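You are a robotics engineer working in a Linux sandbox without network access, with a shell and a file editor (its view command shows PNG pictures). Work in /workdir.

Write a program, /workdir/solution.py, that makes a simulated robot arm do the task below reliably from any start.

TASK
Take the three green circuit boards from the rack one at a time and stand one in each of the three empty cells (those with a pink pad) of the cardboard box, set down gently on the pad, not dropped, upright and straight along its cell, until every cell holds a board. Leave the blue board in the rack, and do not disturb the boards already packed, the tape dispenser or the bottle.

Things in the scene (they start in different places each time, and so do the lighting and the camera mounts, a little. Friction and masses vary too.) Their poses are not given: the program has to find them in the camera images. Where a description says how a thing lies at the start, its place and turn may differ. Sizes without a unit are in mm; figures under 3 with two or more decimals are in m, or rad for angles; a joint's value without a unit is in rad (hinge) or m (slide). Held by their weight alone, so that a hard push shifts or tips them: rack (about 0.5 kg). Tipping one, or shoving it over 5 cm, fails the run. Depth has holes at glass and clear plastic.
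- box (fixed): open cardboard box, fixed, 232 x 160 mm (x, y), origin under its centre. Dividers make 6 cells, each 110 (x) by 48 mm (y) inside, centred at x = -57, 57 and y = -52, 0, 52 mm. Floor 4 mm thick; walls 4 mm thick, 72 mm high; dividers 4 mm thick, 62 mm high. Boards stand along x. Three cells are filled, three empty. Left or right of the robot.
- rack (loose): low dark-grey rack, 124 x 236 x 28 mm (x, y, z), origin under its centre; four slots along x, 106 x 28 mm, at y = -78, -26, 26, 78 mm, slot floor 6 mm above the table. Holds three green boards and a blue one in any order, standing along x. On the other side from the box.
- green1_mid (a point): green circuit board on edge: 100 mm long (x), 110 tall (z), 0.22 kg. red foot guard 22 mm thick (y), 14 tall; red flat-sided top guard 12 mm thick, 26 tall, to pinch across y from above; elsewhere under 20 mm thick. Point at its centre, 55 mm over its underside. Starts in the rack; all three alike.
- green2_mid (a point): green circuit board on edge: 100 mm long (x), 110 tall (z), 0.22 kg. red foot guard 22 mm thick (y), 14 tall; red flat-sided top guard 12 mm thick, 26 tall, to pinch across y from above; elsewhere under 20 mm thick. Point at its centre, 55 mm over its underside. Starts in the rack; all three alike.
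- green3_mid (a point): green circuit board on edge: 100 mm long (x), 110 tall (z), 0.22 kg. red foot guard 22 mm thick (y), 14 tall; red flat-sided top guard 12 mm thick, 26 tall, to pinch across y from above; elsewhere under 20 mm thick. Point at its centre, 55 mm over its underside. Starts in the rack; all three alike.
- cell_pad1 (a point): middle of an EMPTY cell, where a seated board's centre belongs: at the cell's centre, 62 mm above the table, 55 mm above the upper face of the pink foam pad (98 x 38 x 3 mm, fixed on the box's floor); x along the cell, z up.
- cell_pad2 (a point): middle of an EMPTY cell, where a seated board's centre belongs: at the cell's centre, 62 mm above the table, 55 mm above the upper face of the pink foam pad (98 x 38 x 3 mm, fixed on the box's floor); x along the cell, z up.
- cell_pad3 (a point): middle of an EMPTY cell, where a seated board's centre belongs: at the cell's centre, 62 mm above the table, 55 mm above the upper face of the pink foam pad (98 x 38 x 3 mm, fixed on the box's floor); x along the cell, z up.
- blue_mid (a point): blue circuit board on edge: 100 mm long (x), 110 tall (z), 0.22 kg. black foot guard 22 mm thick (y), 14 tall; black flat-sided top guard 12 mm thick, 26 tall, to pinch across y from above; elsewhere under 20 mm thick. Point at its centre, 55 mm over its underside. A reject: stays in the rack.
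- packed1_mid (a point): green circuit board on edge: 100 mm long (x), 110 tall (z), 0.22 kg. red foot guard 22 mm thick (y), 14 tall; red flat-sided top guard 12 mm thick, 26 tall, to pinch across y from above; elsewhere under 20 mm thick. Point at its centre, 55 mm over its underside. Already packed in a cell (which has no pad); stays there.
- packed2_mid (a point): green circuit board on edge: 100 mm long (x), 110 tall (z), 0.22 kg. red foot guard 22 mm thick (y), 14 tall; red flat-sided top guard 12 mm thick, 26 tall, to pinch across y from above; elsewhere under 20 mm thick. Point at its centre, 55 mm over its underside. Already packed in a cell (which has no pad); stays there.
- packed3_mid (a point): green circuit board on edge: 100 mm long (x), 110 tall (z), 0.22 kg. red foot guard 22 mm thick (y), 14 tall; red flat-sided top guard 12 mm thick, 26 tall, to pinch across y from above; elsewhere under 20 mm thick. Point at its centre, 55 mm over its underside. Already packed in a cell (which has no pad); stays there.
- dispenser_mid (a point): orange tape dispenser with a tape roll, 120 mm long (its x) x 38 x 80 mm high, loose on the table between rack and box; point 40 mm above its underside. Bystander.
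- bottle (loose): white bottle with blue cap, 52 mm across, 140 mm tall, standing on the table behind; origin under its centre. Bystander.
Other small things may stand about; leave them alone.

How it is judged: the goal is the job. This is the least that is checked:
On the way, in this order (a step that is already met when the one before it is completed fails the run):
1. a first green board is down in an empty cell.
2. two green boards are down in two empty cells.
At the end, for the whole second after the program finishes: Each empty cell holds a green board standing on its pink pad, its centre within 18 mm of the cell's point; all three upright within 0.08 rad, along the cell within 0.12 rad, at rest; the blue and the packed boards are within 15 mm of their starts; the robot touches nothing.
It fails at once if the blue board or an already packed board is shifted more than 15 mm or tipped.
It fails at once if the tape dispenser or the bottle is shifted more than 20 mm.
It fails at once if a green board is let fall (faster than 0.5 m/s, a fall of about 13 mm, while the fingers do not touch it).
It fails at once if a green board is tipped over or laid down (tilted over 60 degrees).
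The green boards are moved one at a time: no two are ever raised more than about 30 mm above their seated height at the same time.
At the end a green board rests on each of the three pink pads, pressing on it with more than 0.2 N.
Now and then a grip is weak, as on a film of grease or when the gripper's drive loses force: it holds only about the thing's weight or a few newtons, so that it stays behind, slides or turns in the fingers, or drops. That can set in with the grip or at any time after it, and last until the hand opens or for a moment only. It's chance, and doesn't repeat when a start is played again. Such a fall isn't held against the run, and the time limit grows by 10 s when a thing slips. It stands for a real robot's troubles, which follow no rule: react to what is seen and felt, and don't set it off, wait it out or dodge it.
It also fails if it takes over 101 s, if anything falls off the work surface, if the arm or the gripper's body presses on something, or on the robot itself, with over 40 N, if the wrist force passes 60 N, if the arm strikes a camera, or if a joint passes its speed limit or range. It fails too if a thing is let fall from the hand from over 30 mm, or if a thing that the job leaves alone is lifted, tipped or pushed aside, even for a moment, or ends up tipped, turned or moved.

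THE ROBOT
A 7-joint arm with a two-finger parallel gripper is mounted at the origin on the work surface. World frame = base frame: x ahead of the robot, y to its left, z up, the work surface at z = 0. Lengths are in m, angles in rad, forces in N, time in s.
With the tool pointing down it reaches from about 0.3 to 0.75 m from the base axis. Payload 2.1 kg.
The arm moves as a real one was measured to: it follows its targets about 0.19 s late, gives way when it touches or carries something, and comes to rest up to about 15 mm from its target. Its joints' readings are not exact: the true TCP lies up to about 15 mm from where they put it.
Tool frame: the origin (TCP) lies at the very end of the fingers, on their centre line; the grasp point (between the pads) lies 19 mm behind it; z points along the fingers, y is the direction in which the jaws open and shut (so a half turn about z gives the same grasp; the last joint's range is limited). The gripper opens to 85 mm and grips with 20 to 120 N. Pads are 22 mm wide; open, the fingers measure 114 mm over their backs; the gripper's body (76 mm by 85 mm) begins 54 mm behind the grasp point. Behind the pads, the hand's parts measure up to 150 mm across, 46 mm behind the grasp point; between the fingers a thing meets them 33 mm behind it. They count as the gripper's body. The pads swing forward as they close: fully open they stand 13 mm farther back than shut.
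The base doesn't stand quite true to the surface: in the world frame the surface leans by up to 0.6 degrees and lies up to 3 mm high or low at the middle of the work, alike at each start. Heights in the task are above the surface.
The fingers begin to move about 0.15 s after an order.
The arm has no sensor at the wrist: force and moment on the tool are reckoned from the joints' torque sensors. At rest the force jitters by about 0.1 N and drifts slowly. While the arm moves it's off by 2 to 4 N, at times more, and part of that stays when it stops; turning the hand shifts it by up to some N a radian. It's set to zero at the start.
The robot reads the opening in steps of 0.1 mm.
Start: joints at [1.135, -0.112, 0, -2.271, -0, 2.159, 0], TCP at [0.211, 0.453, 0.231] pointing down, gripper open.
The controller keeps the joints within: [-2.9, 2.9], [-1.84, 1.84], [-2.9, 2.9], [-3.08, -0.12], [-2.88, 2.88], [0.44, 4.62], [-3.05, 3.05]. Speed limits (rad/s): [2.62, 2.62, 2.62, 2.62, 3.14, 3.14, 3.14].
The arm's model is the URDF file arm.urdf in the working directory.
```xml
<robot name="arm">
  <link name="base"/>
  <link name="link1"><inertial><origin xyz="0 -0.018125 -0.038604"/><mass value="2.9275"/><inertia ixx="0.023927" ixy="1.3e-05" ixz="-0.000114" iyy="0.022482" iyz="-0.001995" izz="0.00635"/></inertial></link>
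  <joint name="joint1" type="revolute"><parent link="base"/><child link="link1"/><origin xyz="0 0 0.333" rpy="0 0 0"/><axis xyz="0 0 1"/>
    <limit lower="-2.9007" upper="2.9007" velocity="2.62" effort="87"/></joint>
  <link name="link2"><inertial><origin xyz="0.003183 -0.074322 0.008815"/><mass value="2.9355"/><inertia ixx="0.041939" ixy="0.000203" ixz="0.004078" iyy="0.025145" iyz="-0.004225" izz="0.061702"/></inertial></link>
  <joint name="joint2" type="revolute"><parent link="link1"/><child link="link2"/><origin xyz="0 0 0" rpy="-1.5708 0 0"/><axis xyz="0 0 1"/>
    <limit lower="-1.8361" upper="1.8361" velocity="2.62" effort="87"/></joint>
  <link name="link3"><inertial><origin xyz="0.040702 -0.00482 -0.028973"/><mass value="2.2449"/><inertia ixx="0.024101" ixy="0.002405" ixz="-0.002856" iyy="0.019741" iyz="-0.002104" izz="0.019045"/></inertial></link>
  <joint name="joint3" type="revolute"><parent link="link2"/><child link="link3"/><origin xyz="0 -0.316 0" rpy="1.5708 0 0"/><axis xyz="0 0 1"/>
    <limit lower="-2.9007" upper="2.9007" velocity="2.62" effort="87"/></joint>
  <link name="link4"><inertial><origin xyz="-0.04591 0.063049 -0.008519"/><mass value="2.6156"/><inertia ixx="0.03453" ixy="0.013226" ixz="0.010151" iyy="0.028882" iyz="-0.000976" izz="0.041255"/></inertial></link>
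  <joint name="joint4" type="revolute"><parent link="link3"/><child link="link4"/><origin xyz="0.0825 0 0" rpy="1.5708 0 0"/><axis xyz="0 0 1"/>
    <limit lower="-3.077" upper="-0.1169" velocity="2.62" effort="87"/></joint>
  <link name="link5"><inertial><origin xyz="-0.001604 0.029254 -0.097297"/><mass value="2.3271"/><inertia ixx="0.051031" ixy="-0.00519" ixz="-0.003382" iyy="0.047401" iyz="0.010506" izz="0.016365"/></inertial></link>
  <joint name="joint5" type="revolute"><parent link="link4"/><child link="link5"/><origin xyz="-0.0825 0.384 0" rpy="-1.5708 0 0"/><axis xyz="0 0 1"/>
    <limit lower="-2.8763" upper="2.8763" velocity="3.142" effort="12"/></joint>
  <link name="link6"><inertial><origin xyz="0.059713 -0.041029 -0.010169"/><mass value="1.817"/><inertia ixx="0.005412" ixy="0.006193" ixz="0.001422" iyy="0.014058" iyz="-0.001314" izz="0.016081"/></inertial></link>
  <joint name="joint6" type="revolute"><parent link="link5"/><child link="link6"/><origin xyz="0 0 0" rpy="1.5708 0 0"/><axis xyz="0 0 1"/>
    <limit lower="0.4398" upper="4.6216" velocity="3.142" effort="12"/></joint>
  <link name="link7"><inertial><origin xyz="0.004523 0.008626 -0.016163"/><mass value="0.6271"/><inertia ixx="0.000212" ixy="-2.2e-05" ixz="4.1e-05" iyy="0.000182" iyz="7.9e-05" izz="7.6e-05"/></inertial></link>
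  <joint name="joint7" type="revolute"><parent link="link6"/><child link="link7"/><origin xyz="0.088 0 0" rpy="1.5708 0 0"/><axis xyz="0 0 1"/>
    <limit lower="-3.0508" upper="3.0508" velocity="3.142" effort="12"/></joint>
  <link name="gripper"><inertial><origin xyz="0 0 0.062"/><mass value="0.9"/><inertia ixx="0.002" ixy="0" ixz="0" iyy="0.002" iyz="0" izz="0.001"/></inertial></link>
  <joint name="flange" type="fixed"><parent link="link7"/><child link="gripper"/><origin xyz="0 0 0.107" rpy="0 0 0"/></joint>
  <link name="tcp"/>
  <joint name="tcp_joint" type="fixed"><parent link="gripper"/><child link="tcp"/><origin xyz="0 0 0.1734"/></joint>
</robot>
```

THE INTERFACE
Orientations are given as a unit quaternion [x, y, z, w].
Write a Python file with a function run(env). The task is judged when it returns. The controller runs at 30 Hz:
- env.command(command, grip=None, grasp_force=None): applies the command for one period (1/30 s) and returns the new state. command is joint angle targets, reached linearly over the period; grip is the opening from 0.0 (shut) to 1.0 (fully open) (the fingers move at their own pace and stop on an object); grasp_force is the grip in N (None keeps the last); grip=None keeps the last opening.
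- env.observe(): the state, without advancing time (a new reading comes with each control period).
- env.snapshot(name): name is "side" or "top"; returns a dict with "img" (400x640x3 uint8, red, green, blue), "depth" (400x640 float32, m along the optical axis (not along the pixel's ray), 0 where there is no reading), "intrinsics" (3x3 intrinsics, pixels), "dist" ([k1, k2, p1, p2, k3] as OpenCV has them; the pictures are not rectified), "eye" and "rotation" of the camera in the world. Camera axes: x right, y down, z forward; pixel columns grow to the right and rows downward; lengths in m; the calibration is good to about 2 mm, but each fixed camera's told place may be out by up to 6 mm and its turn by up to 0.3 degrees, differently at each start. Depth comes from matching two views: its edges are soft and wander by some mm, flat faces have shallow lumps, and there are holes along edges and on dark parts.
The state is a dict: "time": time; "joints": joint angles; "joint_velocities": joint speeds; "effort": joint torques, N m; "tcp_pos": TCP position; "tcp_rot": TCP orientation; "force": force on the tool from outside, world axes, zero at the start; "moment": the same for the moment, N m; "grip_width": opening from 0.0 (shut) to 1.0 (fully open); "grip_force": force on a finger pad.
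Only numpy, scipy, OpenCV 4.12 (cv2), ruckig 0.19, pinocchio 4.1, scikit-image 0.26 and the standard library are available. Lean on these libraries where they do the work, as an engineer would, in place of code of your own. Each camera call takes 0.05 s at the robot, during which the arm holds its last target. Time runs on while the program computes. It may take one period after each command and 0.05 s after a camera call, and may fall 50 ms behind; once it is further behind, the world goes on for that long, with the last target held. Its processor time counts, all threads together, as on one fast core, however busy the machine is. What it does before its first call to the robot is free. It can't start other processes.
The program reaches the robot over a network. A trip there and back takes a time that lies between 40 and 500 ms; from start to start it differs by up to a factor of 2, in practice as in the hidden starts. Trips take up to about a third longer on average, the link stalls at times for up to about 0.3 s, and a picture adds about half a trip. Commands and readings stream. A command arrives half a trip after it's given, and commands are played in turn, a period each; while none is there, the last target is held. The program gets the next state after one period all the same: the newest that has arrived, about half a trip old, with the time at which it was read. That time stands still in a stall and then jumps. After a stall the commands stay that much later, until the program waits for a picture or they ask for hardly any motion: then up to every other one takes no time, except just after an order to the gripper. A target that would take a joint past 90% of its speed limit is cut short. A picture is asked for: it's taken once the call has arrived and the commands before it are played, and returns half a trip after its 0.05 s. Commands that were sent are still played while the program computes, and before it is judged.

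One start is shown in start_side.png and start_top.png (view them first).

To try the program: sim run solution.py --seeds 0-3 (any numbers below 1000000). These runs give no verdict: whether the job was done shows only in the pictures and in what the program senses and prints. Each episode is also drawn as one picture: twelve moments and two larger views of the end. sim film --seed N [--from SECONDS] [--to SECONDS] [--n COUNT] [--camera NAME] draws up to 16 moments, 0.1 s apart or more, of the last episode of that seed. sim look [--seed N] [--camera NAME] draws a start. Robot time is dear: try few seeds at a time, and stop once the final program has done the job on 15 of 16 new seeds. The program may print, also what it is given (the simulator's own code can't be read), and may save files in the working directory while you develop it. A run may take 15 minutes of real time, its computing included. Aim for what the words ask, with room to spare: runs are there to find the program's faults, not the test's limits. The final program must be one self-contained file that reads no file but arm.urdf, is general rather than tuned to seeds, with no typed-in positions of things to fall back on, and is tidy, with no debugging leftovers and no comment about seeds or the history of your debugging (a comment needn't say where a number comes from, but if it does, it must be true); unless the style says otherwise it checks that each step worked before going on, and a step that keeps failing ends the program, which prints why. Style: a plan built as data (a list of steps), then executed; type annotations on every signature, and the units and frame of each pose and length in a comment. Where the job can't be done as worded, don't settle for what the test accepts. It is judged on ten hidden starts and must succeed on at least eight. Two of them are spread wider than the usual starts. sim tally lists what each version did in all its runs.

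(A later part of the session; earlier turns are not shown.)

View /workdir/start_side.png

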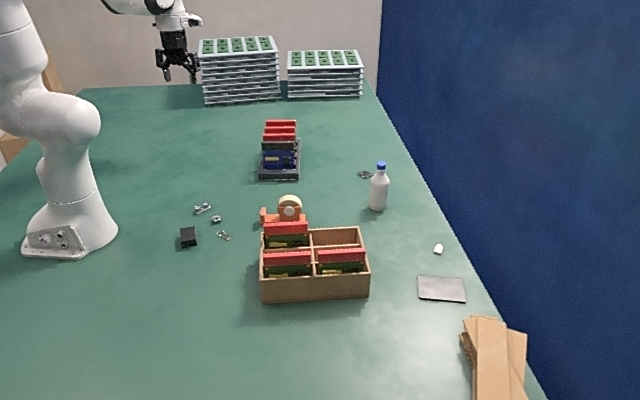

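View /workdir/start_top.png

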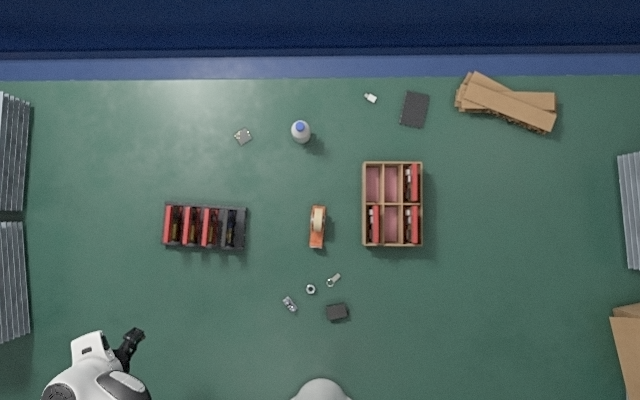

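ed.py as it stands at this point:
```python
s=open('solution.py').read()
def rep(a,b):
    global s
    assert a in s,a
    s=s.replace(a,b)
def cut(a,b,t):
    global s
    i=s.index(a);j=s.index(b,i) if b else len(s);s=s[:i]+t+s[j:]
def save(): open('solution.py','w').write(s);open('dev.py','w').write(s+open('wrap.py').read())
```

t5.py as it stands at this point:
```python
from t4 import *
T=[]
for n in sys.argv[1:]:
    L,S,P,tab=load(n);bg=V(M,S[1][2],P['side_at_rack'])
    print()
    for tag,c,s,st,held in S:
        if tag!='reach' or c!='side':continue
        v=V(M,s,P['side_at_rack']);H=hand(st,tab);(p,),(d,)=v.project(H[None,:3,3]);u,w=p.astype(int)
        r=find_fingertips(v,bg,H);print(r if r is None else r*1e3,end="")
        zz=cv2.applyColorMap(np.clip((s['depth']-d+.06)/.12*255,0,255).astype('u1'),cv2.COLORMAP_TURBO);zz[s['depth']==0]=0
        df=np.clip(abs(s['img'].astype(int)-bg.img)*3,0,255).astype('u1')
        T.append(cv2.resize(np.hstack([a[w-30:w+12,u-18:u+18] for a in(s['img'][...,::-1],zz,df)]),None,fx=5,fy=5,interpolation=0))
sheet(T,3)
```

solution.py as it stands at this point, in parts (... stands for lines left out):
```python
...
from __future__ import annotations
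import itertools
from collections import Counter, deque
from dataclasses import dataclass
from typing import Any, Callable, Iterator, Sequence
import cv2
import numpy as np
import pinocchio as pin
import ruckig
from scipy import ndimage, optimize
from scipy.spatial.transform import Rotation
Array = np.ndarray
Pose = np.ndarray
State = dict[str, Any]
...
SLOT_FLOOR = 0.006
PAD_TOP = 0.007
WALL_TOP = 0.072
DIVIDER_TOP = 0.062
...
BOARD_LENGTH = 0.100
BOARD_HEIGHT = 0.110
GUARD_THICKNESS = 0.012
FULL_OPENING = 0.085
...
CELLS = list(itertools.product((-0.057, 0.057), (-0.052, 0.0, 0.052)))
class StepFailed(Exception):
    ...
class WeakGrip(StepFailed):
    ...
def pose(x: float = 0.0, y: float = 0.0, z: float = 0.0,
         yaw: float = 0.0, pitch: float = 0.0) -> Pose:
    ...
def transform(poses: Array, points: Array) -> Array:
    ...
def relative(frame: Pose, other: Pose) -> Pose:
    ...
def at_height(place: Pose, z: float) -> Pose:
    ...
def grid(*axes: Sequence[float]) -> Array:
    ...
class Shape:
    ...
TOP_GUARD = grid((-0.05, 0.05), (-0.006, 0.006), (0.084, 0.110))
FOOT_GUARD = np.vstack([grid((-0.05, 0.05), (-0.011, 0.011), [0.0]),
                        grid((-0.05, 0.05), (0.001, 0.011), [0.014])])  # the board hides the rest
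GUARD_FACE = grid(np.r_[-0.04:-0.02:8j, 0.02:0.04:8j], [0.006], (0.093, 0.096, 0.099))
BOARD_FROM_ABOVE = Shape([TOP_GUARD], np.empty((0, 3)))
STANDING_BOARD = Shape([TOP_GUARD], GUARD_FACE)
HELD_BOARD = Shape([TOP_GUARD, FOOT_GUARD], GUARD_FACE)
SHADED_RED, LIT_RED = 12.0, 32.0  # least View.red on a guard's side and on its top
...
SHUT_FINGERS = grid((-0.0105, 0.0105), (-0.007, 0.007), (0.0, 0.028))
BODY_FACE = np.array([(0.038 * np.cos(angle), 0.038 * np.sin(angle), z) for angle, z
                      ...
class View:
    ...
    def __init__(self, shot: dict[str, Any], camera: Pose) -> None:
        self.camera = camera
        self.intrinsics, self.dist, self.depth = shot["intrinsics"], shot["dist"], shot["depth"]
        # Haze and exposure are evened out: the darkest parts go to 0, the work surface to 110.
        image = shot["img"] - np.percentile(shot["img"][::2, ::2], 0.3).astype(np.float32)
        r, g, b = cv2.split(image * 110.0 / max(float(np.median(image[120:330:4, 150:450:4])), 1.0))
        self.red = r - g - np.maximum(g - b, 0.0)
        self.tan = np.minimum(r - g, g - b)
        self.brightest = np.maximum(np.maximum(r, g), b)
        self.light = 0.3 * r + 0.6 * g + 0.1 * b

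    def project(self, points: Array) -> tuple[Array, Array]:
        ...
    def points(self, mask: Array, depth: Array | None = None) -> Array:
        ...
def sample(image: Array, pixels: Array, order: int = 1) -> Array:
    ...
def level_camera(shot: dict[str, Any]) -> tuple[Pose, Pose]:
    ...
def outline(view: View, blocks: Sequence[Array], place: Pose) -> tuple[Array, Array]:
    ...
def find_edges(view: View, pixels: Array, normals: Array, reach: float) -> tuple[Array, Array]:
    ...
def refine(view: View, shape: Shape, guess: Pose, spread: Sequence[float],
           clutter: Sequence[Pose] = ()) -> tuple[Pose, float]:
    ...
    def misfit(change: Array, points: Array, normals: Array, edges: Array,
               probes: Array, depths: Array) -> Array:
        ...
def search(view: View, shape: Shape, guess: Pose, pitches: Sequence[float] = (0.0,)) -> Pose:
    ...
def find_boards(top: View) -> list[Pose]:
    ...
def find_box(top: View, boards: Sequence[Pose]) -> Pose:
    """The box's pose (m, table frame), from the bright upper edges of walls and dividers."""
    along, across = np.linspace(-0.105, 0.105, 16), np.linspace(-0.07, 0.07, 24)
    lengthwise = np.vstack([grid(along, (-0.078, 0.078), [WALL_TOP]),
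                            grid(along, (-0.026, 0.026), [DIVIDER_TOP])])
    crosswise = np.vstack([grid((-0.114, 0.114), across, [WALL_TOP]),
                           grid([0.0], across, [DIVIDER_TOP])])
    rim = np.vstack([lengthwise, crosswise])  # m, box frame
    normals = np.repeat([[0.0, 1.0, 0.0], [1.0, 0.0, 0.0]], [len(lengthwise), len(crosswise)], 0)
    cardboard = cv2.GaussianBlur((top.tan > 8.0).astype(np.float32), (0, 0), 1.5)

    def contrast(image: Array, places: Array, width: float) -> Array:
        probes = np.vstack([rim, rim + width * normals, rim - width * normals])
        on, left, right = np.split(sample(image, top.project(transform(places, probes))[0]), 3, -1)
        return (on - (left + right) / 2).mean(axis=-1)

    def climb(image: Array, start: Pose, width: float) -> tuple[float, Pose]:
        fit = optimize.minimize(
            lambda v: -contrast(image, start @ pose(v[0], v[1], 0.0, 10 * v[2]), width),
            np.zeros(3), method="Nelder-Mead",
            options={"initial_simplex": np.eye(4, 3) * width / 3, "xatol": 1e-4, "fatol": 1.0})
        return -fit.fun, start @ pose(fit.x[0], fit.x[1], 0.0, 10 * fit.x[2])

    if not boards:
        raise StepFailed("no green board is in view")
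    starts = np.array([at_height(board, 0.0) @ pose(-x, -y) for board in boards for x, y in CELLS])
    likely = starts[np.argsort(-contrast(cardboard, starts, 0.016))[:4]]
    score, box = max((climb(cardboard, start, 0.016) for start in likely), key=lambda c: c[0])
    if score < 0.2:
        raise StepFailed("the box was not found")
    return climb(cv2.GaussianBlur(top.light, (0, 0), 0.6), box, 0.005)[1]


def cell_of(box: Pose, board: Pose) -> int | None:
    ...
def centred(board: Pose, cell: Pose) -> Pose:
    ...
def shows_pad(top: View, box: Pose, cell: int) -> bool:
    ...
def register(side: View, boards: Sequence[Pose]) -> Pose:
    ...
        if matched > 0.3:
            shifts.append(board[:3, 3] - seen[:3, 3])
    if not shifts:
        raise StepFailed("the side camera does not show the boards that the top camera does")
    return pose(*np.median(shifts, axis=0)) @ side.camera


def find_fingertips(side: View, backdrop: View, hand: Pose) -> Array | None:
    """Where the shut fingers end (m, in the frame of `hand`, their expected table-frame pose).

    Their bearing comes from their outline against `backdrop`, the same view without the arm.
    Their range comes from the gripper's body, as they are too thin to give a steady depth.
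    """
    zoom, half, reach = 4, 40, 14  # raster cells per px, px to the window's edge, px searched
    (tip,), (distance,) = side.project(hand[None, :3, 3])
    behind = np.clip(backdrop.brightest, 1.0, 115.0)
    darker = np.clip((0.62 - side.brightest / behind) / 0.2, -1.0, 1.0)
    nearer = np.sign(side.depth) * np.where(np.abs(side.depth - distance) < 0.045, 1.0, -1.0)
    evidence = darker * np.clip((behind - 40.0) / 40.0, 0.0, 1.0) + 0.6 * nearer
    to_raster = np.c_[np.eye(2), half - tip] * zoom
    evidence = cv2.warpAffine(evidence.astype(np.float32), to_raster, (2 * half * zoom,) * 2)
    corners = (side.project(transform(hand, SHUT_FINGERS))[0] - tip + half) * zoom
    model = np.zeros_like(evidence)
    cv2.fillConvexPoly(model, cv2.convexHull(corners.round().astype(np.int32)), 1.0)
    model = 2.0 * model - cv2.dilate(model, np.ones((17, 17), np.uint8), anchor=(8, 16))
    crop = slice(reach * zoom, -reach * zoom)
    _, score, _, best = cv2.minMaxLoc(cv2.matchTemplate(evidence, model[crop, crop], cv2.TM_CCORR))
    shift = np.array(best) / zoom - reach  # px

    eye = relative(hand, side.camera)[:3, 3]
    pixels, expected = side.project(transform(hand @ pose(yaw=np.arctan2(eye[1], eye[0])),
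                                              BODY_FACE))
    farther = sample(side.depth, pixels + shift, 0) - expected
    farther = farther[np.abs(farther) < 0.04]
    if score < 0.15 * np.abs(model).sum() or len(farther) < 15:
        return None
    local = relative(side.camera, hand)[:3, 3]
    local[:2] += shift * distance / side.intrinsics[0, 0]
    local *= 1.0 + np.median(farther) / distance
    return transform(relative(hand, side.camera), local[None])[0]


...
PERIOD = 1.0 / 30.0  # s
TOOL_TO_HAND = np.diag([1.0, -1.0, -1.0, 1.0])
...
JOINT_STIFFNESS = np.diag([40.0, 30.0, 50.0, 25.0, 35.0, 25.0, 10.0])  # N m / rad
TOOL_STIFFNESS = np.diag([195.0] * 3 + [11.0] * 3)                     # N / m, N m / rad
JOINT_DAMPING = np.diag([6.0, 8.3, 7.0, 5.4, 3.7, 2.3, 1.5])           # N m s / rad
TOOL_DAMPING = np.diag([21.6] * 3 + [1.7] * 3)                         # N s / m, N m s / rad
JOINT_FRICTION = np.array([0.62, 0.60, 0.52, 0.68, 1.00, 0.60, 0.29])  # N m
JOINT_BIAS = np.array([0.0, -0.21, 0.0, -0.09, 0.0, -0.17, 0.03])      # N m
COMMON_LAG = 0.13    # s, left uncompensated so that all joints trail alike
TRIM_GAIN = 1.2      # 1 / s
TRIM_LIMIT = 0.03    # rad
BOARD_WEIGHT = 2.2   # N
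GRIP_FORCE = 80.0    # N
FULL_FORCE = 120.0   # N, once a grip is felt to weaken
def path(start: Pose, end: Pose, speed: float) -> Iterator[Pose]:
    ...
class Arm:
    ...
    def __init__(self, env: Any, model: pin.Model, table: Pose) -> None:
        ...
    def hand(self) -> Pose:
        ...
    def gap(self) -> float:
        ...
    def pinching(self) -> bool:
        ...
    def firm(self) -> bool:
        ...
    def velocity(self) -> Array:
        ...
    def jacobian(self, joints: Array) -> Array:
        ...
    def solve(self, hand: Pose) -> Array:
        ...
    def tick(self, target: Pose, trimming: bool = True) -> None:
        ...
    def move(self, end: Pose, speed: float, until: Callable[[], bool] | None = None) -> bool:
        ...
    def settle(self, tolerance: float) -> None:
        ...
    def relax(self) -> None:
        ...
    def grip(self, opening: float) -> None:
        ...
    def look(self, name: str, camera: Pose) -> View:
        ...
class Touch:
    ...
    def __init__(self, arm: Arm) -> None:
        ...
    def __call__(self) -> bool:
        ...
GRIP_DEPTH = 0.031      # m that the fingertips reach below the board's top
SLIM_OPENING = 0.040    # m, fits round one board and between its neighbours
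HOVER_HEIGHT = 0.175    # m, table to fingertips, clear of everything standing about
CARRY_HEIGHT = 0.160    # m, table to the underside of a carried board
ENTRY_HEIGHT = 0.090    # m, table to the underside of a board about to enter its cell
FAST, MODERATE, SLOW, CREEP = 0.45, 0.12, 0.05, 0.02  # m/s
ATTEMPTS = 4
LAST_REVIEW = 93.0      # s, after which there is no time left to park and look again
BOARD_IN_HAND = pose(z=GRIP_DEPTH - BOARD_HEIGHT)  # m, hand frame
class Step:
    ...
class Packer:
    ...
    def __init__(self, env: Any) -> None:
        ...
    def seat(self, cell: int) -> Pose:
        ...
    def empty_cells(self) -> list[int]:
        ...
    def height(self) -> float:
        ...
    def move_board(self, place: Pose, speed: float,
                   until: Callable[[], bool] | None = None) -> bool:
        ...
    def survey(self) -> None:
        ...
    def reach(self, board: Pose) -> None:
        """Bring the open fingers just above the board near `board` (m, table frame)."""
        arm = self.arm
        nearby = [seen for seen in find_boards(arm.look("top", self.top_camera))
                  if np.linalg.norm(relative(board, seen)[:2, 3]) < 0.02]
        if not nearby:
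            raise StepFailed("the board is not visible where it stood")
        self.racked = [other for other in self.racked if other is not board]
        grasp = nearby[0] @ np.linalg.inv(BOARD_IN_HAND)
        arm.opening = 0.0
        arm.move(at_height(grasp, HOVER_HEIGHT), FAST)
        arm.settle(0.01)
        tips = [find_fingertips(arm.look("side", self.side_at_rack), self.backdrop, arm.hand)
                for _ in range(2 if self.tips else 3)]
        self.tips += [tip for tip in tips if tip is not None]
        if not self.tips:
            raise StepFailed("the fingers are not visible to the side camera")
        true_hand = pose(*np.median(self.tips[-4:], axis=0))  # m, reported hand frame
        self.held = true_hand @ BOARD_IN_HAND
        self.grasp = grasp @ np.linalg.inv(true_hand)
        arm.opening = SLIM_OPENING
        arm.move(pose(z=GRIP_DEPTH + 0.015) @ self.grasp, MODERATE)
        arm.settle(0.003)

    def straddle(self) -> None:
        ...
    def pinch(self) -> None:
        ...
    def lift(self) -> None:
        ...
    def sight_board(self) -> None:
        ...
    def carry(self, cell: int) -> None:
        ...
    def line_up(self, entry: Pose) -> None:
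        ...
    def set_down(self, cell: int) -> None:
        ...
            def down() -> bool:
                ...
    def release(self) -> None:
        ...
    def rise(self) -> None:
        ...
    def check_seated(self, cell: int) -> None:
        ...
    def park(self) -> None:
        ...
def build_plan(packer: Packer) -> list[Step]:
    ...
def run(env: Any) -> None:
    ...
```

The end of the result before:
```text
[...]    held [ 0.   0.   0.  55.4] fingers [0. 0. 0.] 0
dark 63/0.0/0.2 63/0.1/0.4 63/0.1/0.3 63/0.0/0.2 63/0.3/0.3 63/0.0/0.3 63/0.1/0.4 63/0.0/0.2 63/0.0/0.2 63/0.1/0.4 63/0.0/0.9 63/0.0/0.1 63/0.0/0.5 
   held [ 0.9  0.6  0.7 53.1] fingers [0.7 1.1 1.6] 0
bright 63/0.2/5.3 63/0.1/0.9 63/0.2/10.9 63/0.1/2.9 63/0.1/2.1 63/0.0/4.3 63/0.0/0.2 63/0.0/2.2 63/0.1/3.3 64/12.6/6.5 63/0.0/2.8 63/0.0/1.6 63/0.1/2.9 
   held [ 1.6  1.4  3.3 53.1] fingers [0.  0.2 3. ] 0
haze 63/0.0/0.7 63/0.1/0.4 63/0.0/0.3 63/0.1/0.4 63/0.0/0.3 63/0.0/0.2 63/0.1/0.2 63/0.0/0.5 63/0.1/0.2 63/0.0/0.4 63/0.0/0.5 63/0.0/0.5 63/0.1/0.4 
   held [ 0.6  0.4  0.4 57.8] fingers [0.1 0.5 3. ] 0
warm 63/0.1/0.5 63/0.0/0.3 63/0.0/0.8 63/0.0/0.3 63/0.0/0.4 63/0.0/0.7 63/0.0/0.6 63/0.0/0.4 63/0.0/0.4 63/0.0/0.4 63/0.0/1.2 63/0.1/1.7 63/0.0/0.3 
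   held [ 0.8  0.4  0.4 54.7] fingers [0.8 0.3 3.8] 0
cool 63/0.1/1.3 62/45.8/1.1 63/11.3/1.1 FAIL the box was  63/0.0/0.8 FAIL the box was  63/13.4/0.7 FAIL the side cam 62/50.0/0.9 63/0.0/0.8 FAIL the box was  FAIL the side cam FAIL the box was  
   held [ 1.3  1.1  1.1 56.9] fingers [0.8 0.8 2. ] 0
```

```bash
cd /workdir; python - <<'E'
from ed import *
rep("np.abs(side.depth - distance) < 0.045","side.depth < distance + 0.045")
rep("        self.tan = np.minimum(r - g, g - b)\n","")
rep("    cardboard = cv2.GaussianBlur((top.tan > 8.0).astype(np.float32), (0, 0), 1.5)","""    thin = cv2.morphologyEx(top.light, cv2.MORPH_TOPHAT, np.ones((5, 5), np.uint8)) > 15.0
    cardboard = cv2.GaussianBlur((thin & (top.red < LIT_RED)).astype(np.float32), (0, 0), 1.5)""")
rep("    return transform(relative(hand, side.camera), local[None])[0]","""    tips = transform(relative(hand, side.camera), local[None])[0]
    return tips if abs(tips[2]) < 0.024 else None""")
save()
E
sed 's/    if score < 0.2:/    import sys;print("%.2f"%score,end=" ",file=sys.stderr)\n&/' -i solution.py; OMP_NUM_THREADS=1 python t10.py;  sed -i '/import sys;print/d' solution.py; python t5.py 59155 58827 60372 86919
```

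```text
none 63/0.0/0.0 63/0.0/0.0 63/0.0/0.0 63/0.0/0.0 63/0.0/0.0 63/0.0/0.0 63/0.0/0.0 63/0.0/0.0 63/0.0/0.0 63/0.0/0.0 63/0.0/0.0 63/0.0/0.0 63/0.0/0.0 
   held [ 0.   0.   0.  55.4] fingers [0. 0. 0.] 0
dark 63/0.1/0.2 63/0.0/0.4 63/0.1/0.3 63/0.0/0.2 63/0.0/0.3 63/0.0/0.3 63/0.0/0.4 63/0.0/0.2 63/0.1/0.2 63/0.0/0.4 63/0.0/0.9 63/0.1/0.1 63/0.1/0.5 
   held [ 0.9  0.6  0.7 53.1] fingers [0.7 0.6 1.4] 0
bright 63/0.1/5.3 63/0.1/0.9 63/0.1/10.9 63/0.1/2.9 63/0.1/2.1 63/0.0/4.3 63/0.0/0.2 63/0.0/2.2 63/0.0/3.3 63/0.1/9.2 63/0.1/2.8 63/0.0/1.6 63/0.1/2.9 
   held [ 1.6  1.4  3.3 53.1] fingers [0. 0. 0.] 0
haze 63/0.1/0.7 63/0.1/0.4 63/0.0/0.3 63/0.0/0.4 63/0.1/0.3 63/0.0/0.2 63/0.1/0.2 63/0.0/0.5 63/0.1/0.2 63/0.0/0.4 63/0.0/0.5 63/0.0/0.5 63/0.0/0.4 
   held [ 0.6  0.4  0.4 57.8] fingers [0.1 0.2 0.9] 0
warm 63/0.0/0.5 63/0.1/0.3 63/0.0/0.8 63/0.1/0.3 63/0.1/0.4 63/0.0/0.7 63/0.1/0.6 63/0.0/0.4 63/0.0/0.4 63/0.1/0.4 63/0.1/1.2 63/0.0/1.7 63/0.1/0.3 
   held [ 0.8  0.4  0.4 54.7] fingers [23.6  1.2 26.6] 0
cool 63/0.1/1.3 63/0.1/0.9 63/0.1/1.1 63/0.1/0.7 63/0.0/0.8 63/0.1/1.3 63/0.0/0.7 63/0.0/0.4 63/0.0/1.6 63/0.1/0.8 63/0.0/0.8 63/0.0/1.2 63/0.1/0.7 
   held [ 1.3  1.1  1.1 56.9] fingers [22.9  0.9 26.7] 0

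[-1.6  3.4 -7.8][-2.1  1.9 -3.4][-1.4  3.6  7.8][-2.8  1.5 -9.1][-2.3  1.  -8.9][-3.8  0.9 -2.7][-4.3  1.6 -1.6]
[-2.7  5.1 -1.1][-1.8  5.8 -3. ][-2.4  6.1 -2.4][0.9 7.3 0.2][-3.9  8.  -1.3][-0.6  6.9 -3.2][-1.2  7.2 -4.1]
[-13.4   0.4  -1.1][-12.3  -0.5  -0.5][-12.3   1.5  -2.2][-14.3   0.1   3. ][-16.3   1.4   2.2][-15.4   1.8  -2.5][-15.    3.   -3.7]
[-4.7  4.8 -5.2][-3.3  6.5  0.1][-6.5  7.  -0.8][-5.7  6.9 -2. ][-6.   6.5 -0.4][-6.6  5.8  0.2][-6.5  5.4 -0.2]
0.53 0.53 0.51 0.51 0.52 0.52 0.49 0.49 0.45 0.45 0.55 0.55 0.43 0.43 0.48 0.48 0.46 0.46 0.49 0.49 0.49 0.49 0.47 0.47 0.49 0.49 0.51 0.53 0.47 0.51 0.47 0.52 0.47 0.49 0.41 0.45 0.51 0.55 0.39 0.43 0.43 0.48 0.42 0.46 0.45 0.49 0.47 0.49 0.46 0.47 0.47 0.49 0.54 0.53 0.54 0.51 0.53 0.52 0.52 0.49 0.47 0.45 0.57 0.55 0.47 0.43 0.51 0.48 0.46 0.46 0.50 0.49 0.49 0.49 0.48 0.47 0.52 0.49 0.53 0.53 0.51 0.51 0.51 0.52 0.49 0.49 0.45 0.45 0.55 0.55 0.43 0.43 0.48 0.48 0.46 0.46 0.49 0.49 0.48 0.49 0.47 0.47 0.49 0.49 0.52 0.53 0.51 0.51 0.50 0.52 0.49 0.49 0.44 0.45 0.54 0.55 0.43 0.43 0.48 0.48 0.45 0.46 0.49 0.49 0.47 0.49 0.47 0.47 0.49 0.49 0.54 0.53 0.52 0.51 0.53 0.52 0.51 0.49 0.45 0.45 0.56 0.55 0.47 0.43 0.50 0.48 0.46 0.46 0.49 0.49 0.50 0.49 0.48 0.47 0.51 0.49
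```

```bash
cd /workdir; python - <<'E'
from ed import *
rep("side.depth < distance + 0.045","np.abs(side.depth - distance) < 0.045")
rep("def find_fingertips",'''def showing_pose(backdrop: View, hand: Pose) -> Pose:
    """A pose near `hand` (m, table frame) where the black fingers have a bright background."""
    def merit(shift: Array) -> float:
        tip, _ = backdrop.project(hand[None, :3, 3] + shift)
        behind = sample(backdrop.brightest, tip + grid(range(-9, 10), range(-12, 9)))
        return np.minimum(behind, 100.0).mean() - 100.0 * np.linalg.norm(shift)

    return pose(*max(grid((0.0, -0.03, -0.06, -0.09), [0.0], (0.0, 0.03)), key=merit)) @ hand


def find_fingertips''')
rep("arm.move(at_height(grasp, HOVER_HEIGHT), FAST)","arm.move(showing_pose(self.backdrop, at_height(grasp, HOVER_HEIGHT)), FAST)")
rep("pose(z=GRIP_DEPTH + 0.015)","pose(z=GRIP_DEPTH + 0.02)")
save()
E
cat dev.py > inj.py; cat >> inj.py <<'E'
_sv=Packer.survey
def _s2(s):
    first=s.box is None;_sv(s)
    if first: s.side_at_box=pose(x=0.0075)@s.side_at_box
Packer.survey=_s2
E
sim run inj.py --seeds 12
```

```text
seed 12: ran (86.15 s, 0.83 s of it while the program computed)
  peaks (forces smoothed over 0.04 s; joint_speed as a share of its limit): {'wrist_N': 12.31, 'joint_speed': 0.49}
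  printed:
    0.8 survey racked 3 
    6.2 reach [-4.1  5.8 -0.8] [-5.1  5.7 -0.9] [-4.1  6.3  0. ]
    8.5 pinch gap 10.9 F 80 moved [ -1.3  -1.6 -51.1] y-0.002 p0.003
    Could not lift the board for cell 5: the grip went weak.
    11.8 pinch gap 10.9 F 79 moved [ -2.2  -2.2 -53. ] y-0.003 p0.007
    16.0 sight_board held [  2.4   9.6 -78.2] y0.000 p-0.000 m0.93 err [  2.9   5.3 154.8] y0.002 p0.002
    19.4 sight_board held [  3.3   7.2 -78. ] y0.000 p0.000 m0.89 err [ 1.2 -2.1 85.2] y0.001 p-0.001
    23.0 sight_board held [  3.    7.3 -78.2] y-0.000 p-0.000 m0.93 err [ 1.1 -0.8 81.7] y0.001 p0.002
    25.8 set_down [3.6 0.6 0.6] y-0.000 p-0.002
    34.0 reach [-3.5  7.2 -1. ] [-4.8  6.4 -0. ]
    36.6 pinch gap 10.9 F 78 moved [ -1.5  -0.1 -54.4] y-0.001 p0.006
    40.4 sight_board held [  4.2   7.1 -77.3] y0.000 p0.000 m0.90 err [  4.5   1.9 154.4] y0.004 p0.006
    43.8 sight_board held [  4.1   4.2 -76.4] y0.000 p-0.000 m0.95 err [ 0.6 -3.9 86.1] y-0.002 p-0.002
    47.0 sight_board held [  4.3   3.4 -75.8] y0.000 p-0.000 m0.92 err [ 2.2 -1.5 82.3] y-0.000 p0.002
    50.5 sight_board held [  3.9   4.7 -76.7] y-0.000 p0.000 m0.94 err [ 4.6  0.6 80.7] y-0.001 p0.002
    53.2 set_down [ 7.9 -1.6  1.1] y-0.002 p-0.004
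    60.1 reach [-6.7  5.9 -1.9] [-5.8  4.7 -1.7]
    62.4 pinch gap 10.9 F 79 moved [ -2.   -0.4 -54.1] y-0.002 p0.002
    66.1 sight_board held [  3.7   9.6 -77.5] y0.000 p-0.000 m0.89 err [  6.2   5.2 155.4] y0.001 p0.003
    69.6 sight_board held [  3.9   9.  -78.8] y-0.000 p0.000 m0.95 err [ 0.2 -1.4 83.5] y0.001 p-0.001
    73.3 sight_board held [  4.    7.1 -77.7] y-0.000 p0.000 m0.98 err [ 1.1 -3.2 82.7] y-0.001 p0.003
    77.1 sight_board held [  3.7   7.4 -77.5] y-0.000 p-0.000 m0.95 err [ 4.3 -1.2 82. ] y-0.001 p0.002
    79.9 set_down [6.7 0.4 1.3] y0.000 p-0.003
    84.6 survey racked 0 5 [-2.9  0.3 -1. ] y-0.005 p-0.000 | 3 [-0.4  0.8 -1. ] y-0.017 p-0.000 | 0 [-1.1  0.1 -1. ] y-0.006 p-0.000
    Done: every cell holds a board.
    log 86919
seed 12 drawn, picture: /workdir/pics/film_27_12.png
1 run
```

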